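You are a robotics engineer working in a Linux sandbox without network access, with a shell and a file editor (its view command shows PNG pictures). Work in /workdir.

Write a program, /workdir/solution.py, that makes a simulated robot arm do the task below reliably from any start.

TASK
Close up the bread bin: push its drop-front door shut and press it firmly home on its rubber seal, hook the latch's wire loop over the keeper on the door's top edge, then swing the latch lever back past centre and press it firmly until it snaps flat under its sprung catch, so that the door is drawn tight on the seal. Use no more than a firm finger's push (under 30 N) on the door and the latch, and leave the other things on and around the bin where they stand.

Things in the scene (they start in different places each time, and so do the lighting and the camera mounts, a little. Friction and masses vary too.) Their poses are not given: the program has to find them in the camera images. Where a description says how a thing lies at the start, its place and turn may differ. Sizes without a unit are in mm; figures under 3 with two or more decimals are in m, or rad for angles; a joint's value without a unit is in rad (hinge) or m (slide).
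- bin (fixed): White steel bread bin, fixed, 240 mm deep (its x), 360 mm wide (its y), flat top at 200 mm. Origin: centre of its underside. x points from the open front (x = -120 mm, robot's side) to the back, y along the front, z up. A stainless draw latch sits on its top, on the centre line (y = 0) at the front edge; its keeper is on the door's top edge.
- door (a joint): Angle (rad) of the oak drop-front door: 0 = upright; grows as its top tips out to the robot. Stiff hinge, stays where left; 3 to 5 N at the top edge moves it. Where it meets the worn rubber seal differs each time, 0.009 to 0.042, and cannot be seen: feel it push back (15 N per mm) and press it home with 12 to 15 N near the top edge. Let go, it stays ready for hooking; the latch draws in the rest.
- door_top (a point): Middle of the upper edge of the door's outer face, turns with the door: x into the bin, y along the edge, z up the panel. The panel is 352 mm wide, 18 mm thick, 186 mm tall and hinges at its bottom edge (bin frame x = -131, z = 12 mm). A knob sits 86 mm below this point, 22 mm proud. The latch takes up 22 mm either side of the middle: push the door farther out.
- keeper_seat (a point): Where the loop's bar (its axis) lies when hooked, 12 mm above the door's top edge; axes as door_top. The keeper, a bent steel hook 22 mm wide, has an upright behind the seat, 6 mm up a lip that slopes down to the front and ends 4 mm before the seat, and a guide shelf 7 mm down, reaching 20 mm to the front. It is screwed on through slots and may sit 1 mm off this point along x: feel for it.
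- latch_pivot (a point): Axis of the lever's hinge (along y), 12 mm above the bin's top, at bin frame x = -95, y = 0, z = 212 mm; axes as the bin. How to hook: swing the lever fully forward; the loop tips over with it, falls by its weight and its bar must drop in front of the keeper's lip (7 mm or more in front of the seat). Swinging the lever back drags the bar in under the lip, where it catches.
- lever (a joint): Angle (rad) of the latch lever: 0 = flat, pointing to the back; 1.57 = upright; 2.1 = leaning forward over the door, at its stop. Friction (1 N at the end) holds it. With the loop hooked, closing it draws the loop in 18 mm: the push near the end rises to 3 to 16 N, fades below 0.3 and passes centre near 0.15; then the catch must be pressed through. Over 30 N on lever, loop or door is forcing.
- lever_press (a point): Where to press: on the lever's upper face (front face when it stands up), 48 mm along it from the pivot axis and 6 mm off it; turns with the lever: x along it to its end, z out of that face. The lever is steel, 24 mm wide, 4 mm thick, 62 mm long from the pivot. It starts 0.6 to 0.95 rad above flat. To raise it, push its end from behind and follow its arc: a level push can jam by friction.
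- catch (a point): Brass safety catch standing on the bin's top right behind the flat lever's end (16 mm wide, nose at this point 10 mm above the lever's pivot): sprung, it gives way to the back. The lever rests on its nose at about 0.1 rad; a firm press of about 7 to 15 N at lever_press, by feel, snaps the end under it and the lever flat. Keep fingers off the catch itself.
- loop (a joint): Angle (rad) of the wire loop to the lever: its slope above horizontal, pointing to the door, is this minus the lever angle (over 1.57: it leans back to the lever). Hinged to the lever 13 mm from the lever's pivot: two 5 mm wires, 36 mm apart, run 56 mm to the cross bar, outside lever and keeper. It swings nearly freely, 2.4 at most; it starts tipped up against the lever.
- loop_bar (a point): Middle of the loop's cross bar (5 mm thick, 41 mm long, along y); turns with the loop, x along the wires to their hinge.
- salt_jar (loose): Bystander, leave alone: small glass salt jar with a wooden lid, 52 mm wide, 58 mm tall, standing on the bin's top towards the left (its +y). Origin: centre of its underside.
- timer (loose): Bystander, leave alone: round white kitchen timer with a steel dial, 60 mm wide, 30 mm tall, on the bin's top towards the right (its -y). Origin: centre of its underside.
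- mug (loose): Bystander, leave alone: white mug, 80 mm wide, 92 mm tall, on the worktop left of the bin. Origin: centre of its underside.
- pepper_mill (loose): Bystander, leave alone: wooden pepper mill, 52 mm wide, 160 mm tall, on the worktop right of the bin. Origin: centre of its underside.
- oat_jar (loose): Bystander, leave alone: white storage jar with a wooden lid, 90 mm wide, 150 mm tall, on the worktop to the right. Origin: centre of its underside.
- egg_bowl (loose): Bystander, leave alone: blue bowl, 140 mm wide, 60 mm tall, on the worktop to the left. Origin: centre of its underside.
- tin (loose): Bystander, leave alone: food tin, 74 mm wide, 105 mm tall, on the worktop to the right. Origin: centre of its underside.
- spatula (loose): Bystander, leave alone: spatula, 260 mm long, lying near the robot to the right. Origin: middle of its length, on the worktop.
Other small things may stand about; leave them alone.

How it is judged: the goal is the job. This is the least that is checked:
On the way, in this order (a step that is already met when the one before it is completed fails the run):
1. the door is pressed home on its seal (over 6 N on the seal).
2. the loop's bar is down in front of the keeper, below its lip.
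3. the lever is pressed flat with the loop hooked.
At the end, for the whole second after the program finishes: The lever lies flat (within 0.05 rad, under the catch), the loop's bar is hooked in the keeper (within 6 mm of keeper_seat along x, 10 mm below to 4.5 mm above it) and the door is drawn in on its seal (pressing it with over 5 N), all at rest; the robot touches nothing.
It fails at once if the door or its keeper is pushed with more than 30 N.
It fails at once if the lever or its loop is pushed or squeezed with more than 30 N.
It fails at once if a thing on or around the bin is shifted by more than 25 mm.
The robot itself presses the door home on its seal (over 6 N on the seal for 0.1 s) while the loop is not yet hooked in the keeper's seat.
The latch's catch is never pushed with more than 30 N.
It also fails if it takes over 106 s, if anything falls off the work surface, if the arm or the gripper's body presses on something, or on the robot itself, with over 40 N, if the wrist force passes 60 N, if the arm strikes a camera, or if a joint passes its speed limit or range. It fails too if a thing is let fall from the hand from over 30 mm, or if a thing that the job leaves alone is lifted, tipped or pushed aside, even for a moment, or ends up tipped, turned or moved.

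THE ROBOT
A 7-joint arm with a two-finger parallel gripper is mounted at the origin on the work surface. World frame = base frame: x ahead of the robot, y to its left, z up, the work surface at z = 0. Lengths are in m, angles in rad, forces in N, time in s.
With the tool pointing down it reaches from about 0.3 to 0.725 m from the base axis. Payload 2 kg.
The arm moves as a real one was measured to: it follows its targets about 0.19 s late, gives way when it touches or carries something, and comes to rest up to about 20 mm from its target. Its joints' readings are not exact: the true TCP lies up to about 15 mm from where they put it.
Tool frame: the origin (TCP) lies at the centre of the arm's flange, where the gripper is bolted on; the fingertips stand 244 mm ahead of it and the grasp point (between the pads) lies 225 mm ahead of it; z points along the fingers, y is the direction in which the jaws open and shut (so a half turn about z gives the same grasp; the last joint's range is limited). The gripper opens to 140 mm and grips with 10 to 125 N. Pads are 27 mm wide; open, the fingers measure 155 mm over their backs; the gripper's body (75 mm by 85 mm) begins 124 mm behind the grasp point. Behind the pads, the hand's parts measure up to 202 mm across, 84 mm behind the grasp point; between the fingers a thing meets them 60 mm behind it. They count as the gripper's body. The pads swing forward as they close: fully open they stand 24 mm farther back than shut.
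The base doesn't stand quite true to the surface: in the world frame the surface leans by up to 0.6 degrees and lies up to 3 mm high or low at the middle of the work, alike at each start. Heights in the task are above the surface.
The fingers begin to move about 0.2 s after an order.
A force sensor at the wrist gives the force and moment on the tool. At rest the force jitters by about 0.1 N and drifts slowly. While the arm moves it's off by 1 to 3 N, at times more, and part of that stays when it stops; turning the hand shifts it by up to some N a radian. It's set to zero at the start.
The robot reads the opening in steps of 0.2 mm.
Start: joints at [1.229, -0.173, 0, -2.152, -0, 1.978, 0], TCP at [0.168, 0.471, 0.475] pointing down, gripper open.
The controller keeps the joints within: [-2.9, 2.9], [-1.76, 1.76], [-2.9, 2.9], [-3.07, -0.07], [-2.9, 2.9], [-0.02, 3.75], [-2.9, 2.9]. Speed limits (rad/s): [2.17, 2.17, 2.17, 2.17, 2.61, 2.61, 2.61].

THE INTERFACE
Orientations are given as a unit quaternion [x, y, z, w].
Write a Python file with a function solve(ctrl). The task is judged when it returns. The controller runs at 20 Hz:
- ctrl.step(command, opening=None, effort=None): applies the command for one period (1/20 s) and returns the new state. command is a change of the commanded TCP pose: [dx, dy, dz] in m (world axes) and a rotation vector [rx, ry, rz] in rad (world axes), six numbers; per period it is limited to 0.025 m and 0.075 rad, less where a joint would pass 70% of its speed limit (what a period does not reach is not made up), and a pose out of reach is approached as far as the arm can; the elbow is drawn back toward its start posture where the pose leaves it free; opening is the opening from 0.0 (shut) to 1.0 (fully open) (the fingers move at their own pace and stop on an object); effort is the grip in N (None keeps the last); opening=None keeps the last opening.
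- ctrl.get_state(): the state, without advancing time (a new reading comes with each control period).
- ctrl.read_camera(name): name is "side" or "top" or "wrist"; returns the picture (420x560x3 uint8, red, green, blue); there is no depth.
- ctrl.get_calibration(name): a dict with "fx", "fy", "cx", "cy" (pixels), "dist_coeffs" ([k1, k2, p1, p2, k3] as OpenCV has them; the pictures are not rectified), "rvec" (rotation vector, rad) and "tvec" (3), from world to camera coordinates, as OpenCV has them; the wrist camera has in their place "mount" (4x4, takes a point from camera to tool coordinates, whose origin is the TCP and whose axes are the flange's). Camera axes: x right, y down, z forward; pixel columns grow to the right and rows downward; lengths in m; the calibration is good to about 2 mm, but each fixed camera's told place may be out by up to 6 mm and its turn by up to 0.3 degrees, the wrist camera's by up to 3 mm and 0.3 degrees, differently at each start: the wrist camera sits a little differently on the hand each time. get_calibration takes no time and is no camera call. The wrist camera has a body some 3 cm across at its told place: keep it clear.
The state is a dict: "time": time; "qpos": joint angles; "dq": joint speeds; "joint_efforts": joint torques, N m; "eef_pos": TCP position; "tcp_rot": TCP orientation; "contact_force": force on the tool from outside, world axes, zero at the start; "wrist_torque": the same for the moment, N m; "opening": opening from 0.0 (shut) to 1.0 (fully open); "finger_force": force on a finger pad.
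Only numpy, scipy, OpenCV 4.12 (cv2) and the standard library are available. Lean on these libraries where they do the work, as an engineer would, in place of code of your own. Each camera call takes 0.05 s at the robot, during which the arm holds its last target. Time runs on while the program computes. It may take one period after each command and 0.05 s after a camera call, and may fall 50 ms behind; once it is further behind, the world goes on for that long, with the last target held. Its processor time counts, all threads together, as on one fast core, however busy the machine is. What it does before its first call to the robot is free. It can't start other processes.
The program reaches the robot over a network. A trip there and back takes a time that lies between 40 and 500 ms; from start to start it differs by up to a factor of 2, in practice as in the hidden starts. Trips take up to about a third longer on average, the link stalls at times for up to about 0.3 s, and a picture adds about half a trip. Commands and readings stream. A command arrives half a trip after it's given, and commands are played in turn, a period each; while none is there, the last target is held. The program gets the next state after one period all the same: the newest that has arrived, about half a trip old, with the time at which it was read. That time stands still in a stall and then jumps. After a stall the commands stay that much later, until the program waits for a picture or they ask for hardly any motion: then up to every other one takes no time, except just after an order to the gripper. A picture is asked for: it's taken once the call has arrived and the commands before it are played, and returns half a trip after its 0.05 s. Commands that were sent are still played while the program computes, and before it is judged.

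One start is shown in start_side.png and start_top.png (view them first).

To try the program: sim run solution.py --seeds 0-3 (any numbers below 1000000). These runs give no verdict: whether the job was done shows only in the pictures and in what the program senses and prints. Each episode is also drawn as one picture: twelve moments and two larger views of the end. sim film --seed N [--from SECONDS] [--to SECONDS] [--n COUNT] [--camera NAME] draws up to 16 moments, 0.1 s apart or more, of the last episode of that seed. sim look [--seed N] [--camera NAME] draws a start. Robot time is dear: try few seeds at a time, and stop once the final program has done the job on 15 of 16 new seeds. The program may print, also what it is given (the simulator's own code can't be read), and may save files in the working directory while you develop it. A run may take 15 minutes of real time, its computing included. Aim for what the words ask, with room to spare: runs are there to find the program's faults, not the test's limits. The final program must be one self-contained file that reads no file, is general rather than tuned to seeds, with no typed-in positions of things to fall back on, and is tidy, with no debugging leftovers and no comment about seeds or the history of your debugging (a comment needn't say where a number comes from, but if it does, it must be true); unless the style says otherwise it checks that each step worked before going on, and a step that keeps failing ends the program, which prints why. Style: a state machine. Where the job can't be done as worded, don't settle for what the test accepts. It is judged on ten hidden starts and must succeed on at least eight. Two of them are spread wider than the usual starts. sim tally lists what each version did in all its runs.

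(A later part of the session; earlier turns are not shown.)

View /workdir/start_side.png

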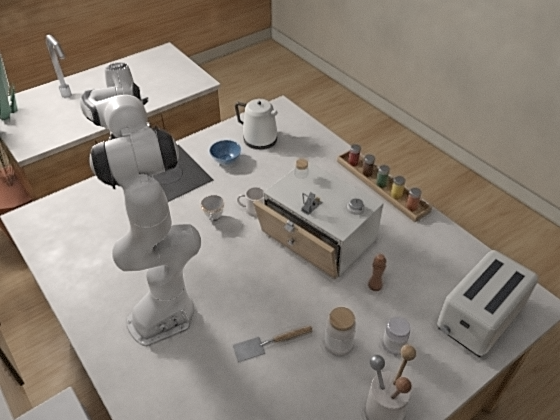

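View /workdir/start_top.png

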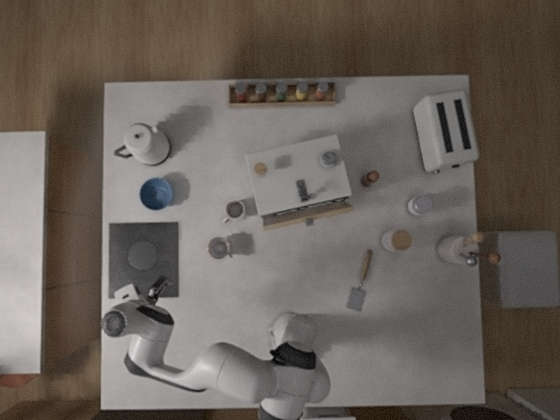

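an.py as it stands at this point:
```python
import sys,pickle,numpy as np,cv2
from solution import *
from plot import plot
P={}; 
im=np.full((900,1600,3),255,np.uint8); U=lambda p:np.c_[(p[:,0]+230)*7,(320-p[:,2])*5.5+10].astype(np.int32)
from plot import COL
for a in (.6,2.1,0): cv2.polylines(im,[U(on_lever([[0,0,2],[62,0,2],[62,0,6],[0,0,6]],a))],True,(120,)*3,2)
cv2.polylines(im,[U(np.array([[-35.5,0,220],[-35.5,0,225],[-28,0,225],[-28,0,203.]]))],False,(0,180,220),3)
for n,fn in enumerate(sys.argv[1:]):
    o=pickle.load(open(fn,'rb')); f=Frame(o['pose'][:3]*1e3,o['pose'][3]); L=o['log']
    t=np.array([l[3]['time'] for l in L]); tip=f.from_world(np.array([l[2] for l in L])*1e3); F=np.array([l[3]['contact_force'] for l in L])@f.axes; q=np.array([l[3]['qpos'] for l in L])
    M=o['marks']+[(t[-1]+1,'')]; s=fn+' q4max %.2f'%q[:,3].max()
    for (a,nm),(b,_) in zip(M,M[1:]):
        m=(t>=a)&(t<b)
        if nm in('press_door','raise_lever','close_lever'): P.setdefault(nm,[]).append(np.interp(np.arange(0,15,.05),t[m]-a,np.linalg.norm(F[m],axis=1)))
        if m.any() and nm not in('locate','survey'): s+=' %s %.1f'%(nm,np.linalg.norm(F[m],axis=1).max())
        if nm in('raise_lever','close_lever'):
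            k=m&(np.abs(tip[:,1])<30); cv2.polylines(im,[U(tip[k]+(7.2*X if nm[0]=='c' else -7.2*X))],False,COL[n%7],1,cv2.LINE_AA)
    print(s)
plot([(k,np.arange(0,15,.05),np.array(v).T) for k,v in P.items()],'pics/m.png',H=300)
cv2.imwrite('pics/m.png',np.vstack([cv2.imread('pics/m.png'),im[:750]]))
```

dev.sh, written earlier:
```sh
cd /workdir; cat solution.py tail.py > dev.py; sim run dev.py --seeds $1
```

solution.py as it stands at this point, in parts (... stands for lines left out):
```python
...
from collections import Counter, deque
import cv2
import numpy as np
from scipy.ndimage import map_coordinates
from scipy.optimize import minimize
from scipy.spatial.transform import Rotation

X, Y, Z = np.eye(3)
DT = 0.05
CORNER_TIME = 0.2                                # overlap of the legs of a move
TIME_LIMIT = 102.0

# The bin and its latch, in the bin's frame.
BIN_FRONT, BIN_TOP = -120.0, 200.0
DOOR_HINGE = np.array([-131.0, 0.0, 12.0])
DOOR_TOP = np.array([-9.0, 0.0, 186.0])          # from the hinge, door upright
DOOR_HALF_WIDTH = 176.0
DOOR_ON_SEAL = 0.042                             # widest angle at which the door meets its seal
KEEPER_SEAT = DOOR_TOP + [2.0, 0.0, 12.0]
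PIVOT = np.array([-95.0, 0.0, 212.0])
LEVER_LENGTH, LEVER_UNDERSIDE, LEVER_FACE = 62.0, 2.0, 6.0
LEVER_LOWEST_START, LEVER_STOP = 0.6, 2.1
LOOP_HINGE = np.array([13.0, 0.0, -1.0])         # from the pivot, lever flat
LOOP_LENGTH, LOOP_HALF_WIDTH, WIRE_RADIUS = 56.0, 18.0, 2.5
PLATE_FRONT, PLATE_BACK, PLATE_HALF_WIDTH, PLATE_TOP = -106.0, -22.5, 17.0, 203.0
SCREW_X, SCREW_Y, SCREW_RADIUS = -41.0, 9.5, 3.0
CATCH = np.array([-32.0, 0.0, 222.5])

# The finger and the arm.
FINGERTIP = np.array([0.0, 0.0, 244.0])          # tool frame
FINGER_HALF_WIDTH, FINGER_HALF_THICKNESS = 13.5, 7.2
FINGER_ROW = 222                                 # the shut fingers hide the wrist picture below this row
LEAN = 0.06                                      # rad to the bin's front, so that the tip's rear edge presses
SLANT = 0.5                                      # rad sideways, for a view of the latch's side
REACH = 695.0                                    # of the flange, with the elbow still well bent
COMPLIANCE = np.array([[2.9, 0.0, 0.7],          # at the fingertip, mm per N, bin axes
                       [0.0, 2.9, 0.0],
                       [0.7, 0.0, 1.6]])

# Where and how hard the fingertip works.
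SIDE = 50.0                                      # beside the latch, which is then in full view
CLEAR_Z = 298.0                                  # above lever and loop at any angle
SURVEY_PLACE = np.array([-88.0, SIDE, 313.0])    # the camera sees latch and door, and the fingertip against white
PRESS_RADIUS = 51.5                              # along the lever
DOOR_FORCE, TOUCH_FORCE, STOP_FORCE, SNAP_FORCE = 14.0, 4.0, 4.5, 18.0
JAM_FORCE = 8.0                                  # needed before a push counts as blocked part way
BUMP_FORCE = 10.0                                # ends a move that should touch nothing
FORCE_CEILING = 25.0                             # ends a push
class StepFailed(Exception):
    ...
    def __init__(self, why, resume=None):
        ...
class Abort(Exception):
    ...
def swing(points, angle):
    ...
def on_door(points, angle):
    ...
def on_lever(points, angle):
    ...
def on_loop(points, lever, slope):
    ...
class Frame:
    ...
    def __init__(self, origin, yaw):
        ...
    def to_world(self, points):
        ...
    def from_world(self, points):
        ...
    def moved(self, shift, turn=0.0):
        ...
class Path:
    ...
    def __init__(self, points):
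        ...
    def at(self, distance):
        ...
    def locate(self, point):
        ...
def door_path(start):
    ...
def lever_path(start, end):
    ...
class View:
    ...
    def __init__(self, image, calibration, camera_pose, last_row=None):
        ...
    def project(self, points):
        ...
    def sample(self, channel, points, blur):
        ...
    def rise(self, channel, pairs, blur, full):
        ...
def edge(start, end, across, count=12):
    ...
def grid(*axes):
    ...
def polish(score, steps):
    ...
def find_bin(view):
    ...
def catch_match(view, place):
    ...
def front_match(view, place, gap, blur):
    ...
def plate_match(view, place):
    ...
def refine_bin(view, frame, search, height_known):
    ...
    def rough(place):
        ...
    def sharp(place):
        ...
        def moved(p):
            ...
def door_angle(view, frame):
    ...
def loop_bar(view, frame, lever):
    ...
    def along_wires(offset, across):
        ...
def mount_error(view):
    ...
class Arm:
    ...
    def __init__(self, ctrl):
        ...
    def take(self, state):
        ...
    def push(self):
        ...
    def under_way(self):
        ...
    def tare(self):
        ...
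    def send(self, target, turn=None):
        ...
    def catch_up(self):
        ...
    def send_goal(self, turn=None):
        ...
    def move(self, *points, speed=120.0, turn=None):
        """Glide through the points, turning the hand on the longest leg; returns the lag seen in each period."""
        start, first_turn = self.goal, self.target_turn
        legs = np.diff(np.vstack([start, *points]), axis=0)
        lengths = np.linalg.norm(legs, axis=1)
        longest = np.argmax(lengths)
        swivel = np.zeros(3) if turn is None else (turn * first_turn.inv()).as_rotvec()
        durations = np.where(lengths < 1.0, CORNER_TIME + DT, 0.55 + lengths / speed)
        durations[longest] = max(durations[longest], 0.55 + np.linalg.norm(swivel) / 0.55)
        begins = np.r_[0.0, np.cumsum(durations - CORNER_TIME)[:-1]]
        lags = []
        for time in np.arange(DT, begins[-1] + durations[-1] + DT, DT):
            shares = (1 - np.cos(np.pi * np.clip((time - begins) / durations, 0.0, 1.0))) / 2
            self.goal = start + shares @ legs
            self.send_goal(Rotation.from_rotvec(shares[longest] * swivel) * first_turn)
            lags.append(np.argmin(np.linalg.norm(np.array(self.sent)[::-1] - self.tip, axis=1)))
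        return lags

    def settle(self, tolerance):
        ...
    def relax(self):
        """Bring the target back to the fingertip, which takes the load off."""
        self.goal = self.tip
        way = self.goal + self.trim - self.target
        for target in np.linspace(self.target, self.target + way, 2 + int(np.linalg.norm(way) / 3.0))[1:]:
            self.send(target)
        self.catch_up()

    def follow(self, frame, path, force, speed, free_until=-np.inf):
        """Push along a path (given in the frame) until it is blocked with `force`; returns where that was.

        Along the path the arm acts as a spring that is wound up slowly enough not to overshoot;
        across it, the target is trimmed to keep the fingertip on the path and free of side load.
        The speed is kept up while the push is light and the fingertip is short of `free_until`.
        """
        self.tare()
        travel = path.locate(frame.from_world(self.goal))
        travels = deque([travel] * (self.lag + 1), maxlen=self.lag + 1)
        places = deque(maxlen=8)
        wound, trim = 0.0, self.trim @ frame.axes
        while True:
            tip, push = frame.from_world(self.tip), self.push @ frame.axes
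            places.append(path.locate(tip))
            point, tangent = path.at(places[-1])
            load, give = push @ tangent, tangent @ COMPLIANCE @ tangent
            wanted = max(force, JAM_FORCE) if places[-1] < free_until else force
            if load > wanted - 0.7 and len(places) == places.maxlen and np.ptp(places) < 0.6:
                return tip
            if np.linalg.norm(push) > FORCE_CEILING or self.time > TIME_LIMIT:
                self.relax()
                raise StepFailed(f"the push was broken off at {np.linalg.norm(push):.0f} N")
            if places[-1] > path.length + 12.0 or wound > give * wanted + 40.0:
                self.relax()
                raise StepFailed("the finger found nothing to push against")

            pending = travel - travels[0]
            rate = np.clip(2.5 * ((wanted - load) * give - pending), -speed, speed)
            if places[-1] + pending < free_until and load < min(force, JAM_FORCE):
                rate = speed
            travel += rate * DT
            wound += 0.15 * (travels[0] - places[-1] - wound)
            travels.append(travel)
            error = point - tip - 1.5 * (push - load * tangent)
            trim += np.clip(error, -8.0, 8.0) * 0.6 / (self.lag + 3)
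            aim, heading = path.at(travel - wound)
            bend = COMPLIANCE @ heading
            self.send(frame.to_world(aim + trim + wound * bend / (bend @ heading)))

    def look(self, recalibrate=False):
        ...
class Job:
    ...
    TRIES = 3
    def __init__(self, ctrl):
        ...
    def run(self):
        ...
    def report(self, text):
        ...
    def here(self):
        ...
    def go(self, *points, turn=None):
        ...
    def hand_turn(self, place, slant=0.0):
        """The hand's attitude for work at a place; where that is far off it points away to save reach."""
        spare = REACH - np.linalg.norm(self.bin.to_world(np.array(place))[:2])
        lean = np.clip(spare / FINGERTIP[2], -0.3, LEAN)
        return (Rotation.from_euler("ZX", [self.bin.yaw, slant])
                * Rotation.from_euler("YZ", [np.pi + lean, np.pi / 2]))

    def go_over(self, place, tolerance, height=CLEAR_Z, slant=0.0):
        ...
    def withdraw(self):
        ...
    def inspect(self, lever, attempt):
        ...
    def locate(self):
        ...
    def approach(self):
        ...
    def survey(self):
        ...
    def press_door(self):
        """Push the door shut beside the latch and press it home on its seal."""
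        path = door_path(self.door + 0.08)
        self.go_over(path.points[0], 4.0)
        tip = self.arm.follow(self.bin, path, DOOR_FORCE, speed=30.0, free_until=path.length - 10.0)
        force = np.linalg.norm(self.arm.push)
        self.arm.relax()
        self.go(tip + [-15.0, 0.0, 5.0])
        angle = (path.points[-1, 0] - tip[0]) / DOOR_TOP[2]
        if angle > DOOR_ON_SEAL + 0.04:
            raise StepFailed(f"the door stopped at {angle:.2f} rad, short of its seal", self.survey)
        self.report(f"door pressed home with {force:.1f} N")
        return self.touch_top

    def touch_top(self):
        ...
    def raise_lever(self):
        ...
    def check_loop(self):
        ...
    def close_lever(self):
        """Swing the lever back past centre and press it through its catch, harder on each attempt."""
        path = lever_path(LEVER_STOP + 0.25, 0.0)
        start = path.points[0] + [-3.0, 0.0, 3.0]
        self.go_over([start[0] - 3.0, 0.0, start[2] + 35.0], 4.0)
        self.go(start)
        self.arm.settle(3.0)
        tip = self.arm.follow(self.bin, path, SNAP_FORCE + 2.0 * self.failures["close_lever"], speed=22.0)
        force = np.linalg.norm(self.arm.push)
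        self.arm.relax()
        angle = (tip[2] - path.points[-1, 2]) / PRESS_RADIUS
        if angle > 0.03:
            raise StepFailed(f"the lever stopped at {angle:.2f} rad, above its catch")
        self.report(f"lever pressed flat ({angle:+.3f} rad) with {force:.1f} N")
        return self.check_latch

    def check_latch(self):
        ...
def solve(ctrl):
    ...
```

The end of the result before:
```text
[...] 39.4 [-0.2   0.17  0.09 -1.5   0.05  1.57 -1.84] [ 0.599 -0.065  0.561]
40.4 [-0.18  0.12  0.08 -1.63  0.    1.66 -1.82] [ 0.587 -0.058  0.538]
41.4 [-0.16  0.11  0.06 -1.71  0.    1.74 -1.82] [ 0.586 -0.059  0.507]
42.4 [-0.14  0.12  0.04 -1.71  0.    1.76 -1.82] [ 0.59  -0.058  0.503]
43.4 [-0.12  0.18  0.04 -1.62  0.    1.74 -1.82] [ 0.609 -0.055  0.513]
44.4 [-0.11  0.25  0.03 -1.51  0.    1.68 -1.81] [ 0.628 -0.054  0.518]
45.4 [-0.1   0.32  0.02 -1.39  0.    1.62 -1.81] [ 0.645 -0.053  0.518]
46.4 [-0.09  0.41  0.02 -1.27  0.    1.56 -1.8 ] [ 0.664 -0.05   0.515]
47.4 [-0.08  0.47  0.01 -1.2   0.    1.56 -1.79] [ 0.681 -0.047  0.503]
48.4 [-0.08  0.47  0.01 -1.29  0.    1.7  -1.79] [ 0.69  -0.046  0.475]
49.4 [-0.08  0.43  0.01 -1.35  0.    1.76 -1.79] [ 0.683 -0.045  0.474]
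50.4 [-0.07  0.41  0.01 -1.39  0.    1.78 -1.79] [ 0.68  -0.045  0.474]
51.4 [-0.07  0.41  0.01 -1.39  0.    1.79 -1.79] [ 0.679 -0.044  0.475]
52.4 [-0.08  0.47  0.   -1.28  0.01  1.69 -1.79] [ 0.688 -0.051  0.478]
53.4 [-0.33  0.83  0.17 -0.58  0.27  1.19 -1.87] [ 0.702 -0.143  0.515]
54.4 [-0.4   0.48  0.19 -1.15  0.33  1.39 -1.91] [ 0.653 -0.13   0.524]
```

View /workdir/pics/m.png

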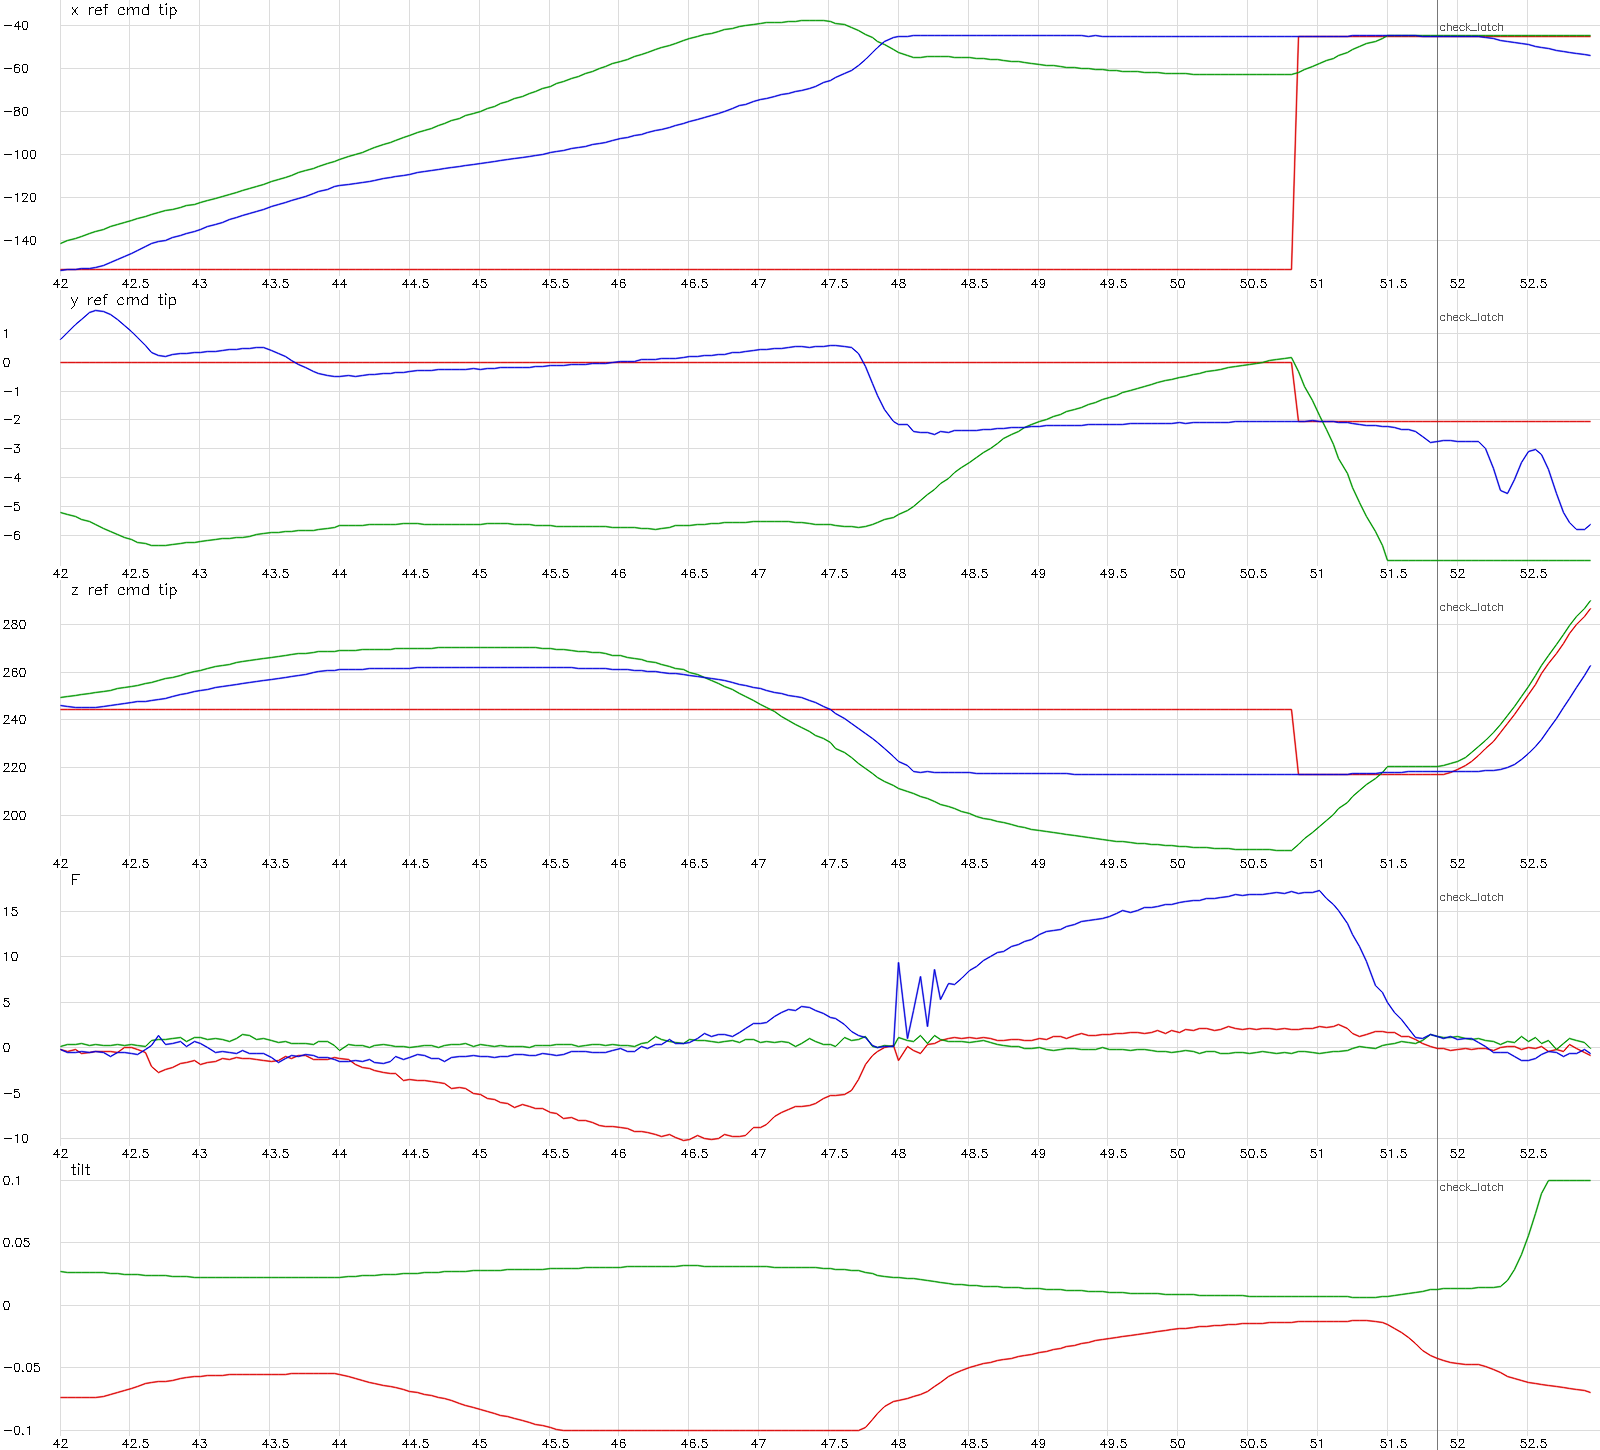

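```bash
cd /workdir; python3 - <<'E'
s=open('solution.py').read()
def rep(a,b):
    global s
    assert s.count(a)==1,a; s=s.replace(a,b)
rep('speed, free_until=-np.inf):','speed, free_until=-np.inf, fence=np.inf):')
rep('''short of `free_until`.
''','''short of `free_until`.
        The target never passes x = `fence` but bears down instead, so that the wound-up arm cannot
        spring beyond it when the load fades.
''')
rep('wound, trim = 0.0, self.trim @ frame.axes','wound, excess, trim = 0.0, 0.0, self.trim @ frame.axes')
rep('''            error = point - tip - 1.5 * (push - load * tangent)
            trim += np.clip(error, -8.0, 8.0) * 0.6 / (self.lag + 3)
''','''            if excess == 0.0:
                error = point - tip - 1.5 * (push - load * tangent)
                trim += np.clip(error, -8.0, 8.0) * 0.6 / (self.lag + 3)
''')
rep('''            self.send(frame.to_world(aim + trim + wound * bend / (bend @ heading)))
''','''            target = aim + trim + wound * bend / (bend @ heading)
            excess = max(0.0, target[0] - fence)
            self.send(frame.to_world(target - excess * (X + 0.7 * Z)))
''')
rep('''        tip = self.arm.follow(self.bin, path, SNAP_FORCE + 2.0 * self.failures["close_lever"], speed=22.0)
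        force = np.linalg.norm(self.arm.push)
        self.arm.relax()
''','''        tip = self.arm.follow(self.bin, path, SNAP_FORCE + 2.0 * self.failures["close_lever"], speed=18.0,
                              fence=path.points[-1, 0] + 1.0)
        force = np.linalg.norm(self.arm.push)
        self.arm.relax()
''')
rep('''with {force:.1f} N")
        return self.check_latch''','''with {force:.1f} N")
        self.go(tip + 12.0 * Z, tip + [-45.0, 0.0, 40.0])
        return self.check_latch''')
rep('turning the hand on the longest leg','turning the hand on the second leg')
rep('longest = np.argmax(lengths)','second = min(1, len(legs) - 1)'); s=s.replace('[longest]','[second]')
rep('''        spare = REACH - np.linalg.norm(self.bin.to_world(np.array(place))[:2])
        lean = np.clip(spare / FINGERTIP[2], -0.3, LEAN)''','''        wrist = self.bin.to_world(place - WRIST_HEIGHT * np.sin(slant) * Y)
        lean = np.clip((REACH - np.linalg.norm(wrist[:2])) / FINGERTIP[2], -0.3, LEAN)''')
rep('REACH = 695.0                                    # of the flange, with the elbow still well bent','WRIST_HEIGHT = 350.0                             # above the fingertip\nREACH = 695.0                                    # of the wrist, with the elbow still well bent')
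open('solution.py','w').write(s)
E
mv d/r_* d/old/; bash dev.sh 8,9,22; python3 an.py $(ls -tr d/r_*)
```

View /workdir/pics/m.png

```text
seed 8: ran (58.56 s, 0.62 s of it while the program computed)
  peaks (forces smoothed over 0.04 s; joint_speed as a share of its limit): {'wrist_N': 17.39, 'joint_speed': 0.33}
  printed:
      5.4 s  bin at [635.  97.] mm, 0.14 rad; door at 0.280 rad
     15.2 s  door pressed home with 13.4 N
     22.1 s  door rests at 0.036 rad
     33.5 s  lever at its forward stop
     36.7 s  door at 0.031 rad, bar at x -8.6, z -6.7 mm from the keeper's seat
     51.9 s  lever pressed flat (-0.005 rad) with 17.4 N
     57.0 s  door at 0.008 rad, bar at x +2.0, z -5.6 mm from the keeper's seat
    DONE
    d/r_17619_5700.pkl
seed 9: ran (59.53 s, 0.62 s of it while the program computed)
  peaks (forces smoothed over 0.04 s; joint_speed as a share of its limit): {'wrist_N': 17.99, 'joint_speed': 0.32}
  printed:
      6.2 s  bin at [719. -37.] mm, 0.14 rad; door at 0.261 rad
     16.0 s  door pressed home with 13.4 N
     23.3 s  door rests at 0.041 rad
     34.5 s  lever at its forward stop
     37.8 s  door at 0.035 rad, bar at x -7.8, z -6.7 mm from the keeper's seat
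     53.2 s  lever pressed flat (-0.008 rad) with 17.4 N
     58.0 s  door at 0.009 rad, bar at x +2.2, z -5.6 mm from the keeper's seat
    DONE
    d/r_58710_5797.pkl
seed 22: ran (57.14 s, 0.62 s of it while the program computed)
  peaks (forces smoothed over 0.04 s; joint_speed as a share of its limit): {'wrist_N': 17.06, 'joint_speed': 0.3}
  printed:
      5.8 s  bin at [720.  39.] mm, 0.07 rad; door at 0.208 rad
     14.8 s  door pressed home with 13.4 N
     21.6 s  door rests at 0.035 rad
     32.5 s  lever at its forward stop
     35.7 s  door at 0.024 rad, bar at x -8.9, z -9.4 mm from the keeper's seat
     50.9 s  lever pressed flat (-0.009 rad) with 17.3 N
     55.6 s  door at 0.014 rad, bar at x +3.1, z -5.0 mm from the keeper's seat
    DONE
    d/r_65615_5558.pkl
seed 8 drawn, picture: /workdir/pics/film_19_8.png
seed 9 drawn, picture: /workdir/pics/film_19_9.png
seed 22 drawn, picture: /workdir/pics/film_19_22.png
3 run
d/r_65615_5558.pkl q4max -1.06 approach 1.8 press_door 13.5 touch_top 4.4 raise_lever 4.5 check_loop 1.2 close_lever 17.4 check_latch 1.2
d/r_17619_5700.pkl q4max -1.44 approach 2.1 press_door 12.3 touch_top 4.0 raise_lever 5.1 check_loop 2.0 close_lever 25.8 check_latch 1.9
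d/r_58710_5797.pkl q4max -1.06 approach 2.1 press_door 13.9 touch_top 4.0 raise_lever 3.6 check_loop 1.1 close_lever 19.9 check_latch 1.5
```

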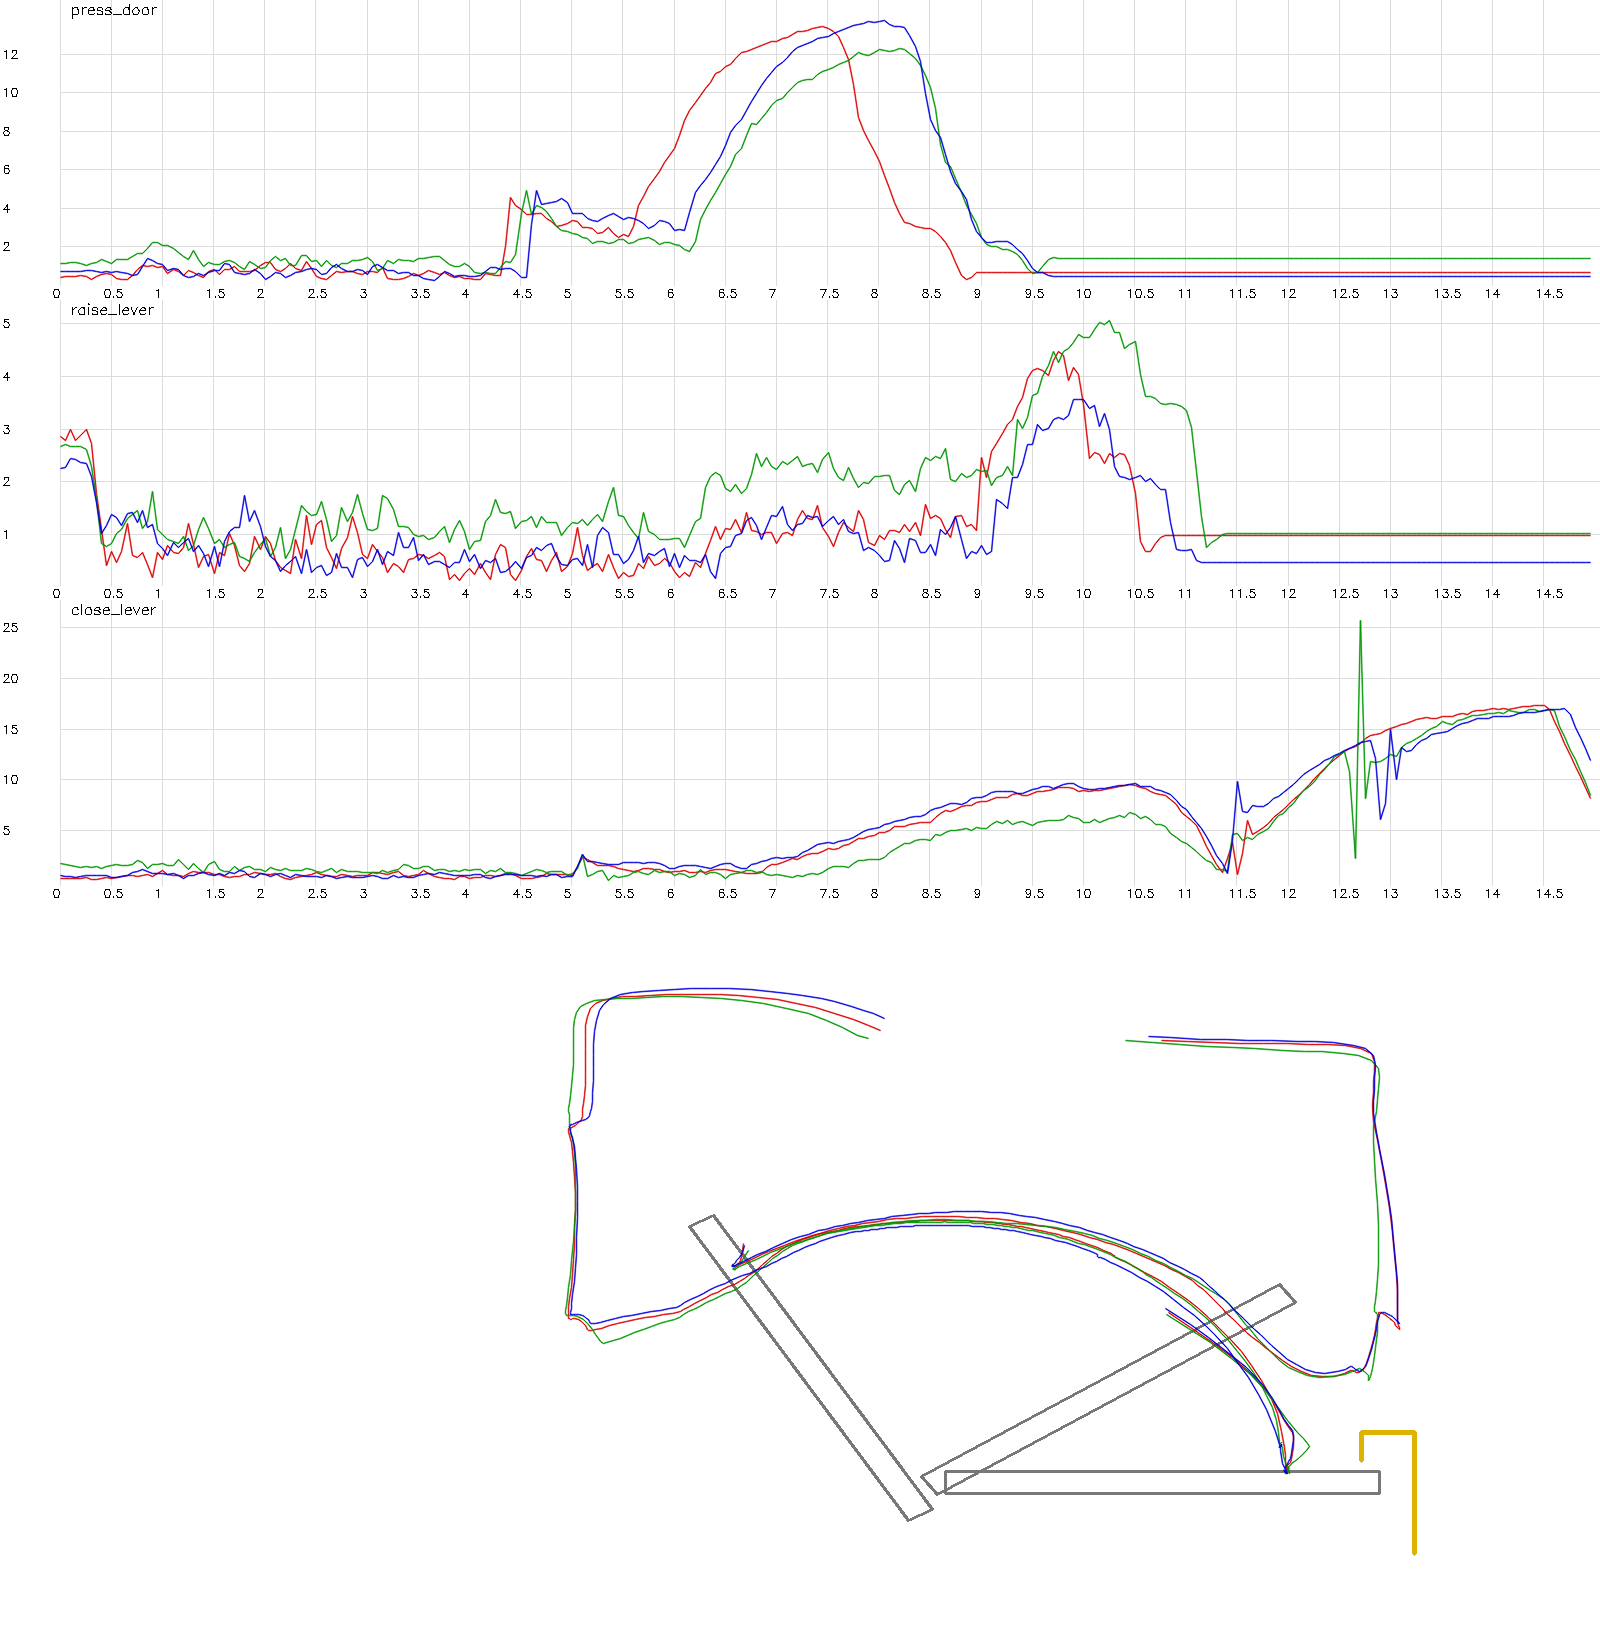

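```bash
cd /workdir; sed -i 's/fence=path.points\[-1, 0\] + 1.0/fence=path.points[-1, 0] + 3.0/; s/^TIME_LIMIT = 102.0/TIME_LIMIT = 98.0                                # s; leaves time to back off or take a last look/; s/# overlap of the legs of a move/# s; overlap of the legs of a move/' solution.py
cat solution.py tail.py > st1.py; cat >> st1.py <<'E'
_solve=solve
def solve(ctrl):
    q=deque([(np.zeros(6),0.0)]*7)
    class D:
        def __getattr__(s,n): return getattr(ctrl,n)
        def step(s,c,o):
            q.append((c,o)); return ctrl.step(*q.popleft())
    _solve(D())
E
cat solution.py tail.py > st2.py; cat >> st2.py <<'E'
_f=Arm.follow; _n=Counter()
def _follow(self,frame,path,force,**k):
    _n[force]+=1
    if force==SNAP_FORCE: force=9.5
    if force==STOP_FORCE and _n[force]==1:
        path=Path(path.points[:70]); 
    return _f(self,frame,path,force,**k)
Arm.follow=_follow
E
mv d/r_* d/old/; sim run st1.py --seeds 9; sim run st2.py --seeds 0;  python3 an.py $(ls -tr d/r_*)
```

View /workdir/pics/m.png

```text
seed 9: ran (70.98 s, 0.61 s of it while the program computed)
  peaks (forces smoothed over 0.04 s; joint_speed as a share of its limit): {'wrist_N': 17.75, 'joint_speed': 0.32}
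  printed:
      6.9 s  bin at [719. -37.] mm, 0.14 rad; door at 0.263 rad
     18.3 s  door pressed home with 13.5 N
     28.3 s  door rests at 0.041 rad
     41.3 s  lever at its forward stop
     45.4 s  door at 0.036 rad, bar at x -7.4, z -7.2 mm from the keeper's seat
     64.0 s  lever pressed flat (-0.008 rad) with 17.4 N
     69.4 s  door at 0.009 rad, bar at x +2.3, z -6.2 mm from the keeper's seat
    DONE
    d/r_58710_6941.pkl
seed 9 drawn, picture: /workdir/pics/film_20_9.png
1 run
seed 0: ran (84.56 s, 0.59 s of it while the program computed)
  peaks (forces smoothed over 0.04 s; joint_speed as a share of its limit): {'wrist_N': 19.53, 'joint_speed': 0.27}
  printed:
      6.4 s  bin at [ 697. -106.] mm, -0.31 rad; door at 0.270 rad
     16.1 s  door pressed home with 13.4 N
     23.4 s  door rests at 0.024 rad
     32.5 s  raise_lever failed: the finger found nothing to push against
     43.3 s  lever at its forward stop
     46.8 s  door at 0.028 rad, bar at x -8.3, z -8.8 mm from the keeper's seat
     61.5 s  close_lever failed: the lever stopped at 0.08 rad, above its catch
     78.0 s  lever pressed flat (-0.013 rad) with 19.5 N
     83.0 s  door at 0.005 rad, bar at x +1.4, z -5.7 mm from the keeper's seat
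    DONE
    d/r_42318_8298.pkl
seed 0 drawn, picture: /workdir/pics/film_21_0.png
1 run
d/r_58710_6941.pkl q4max -1.05 approach 1.9 press_door 14.3 touch_top 4.1 raise_lever 4.0 check_loop 2.3 close_lever 17.3 check_latch 1.3
d/r_42318_8298.pkl q4max -1.00 approach 1.7 press_door 13.9 touch_top 4.5 raise_lever 2.9 raise_lever 4.0 check_loop 1.9 close_lever 9.2 close_lever 32.5 check_latch 1.9
```

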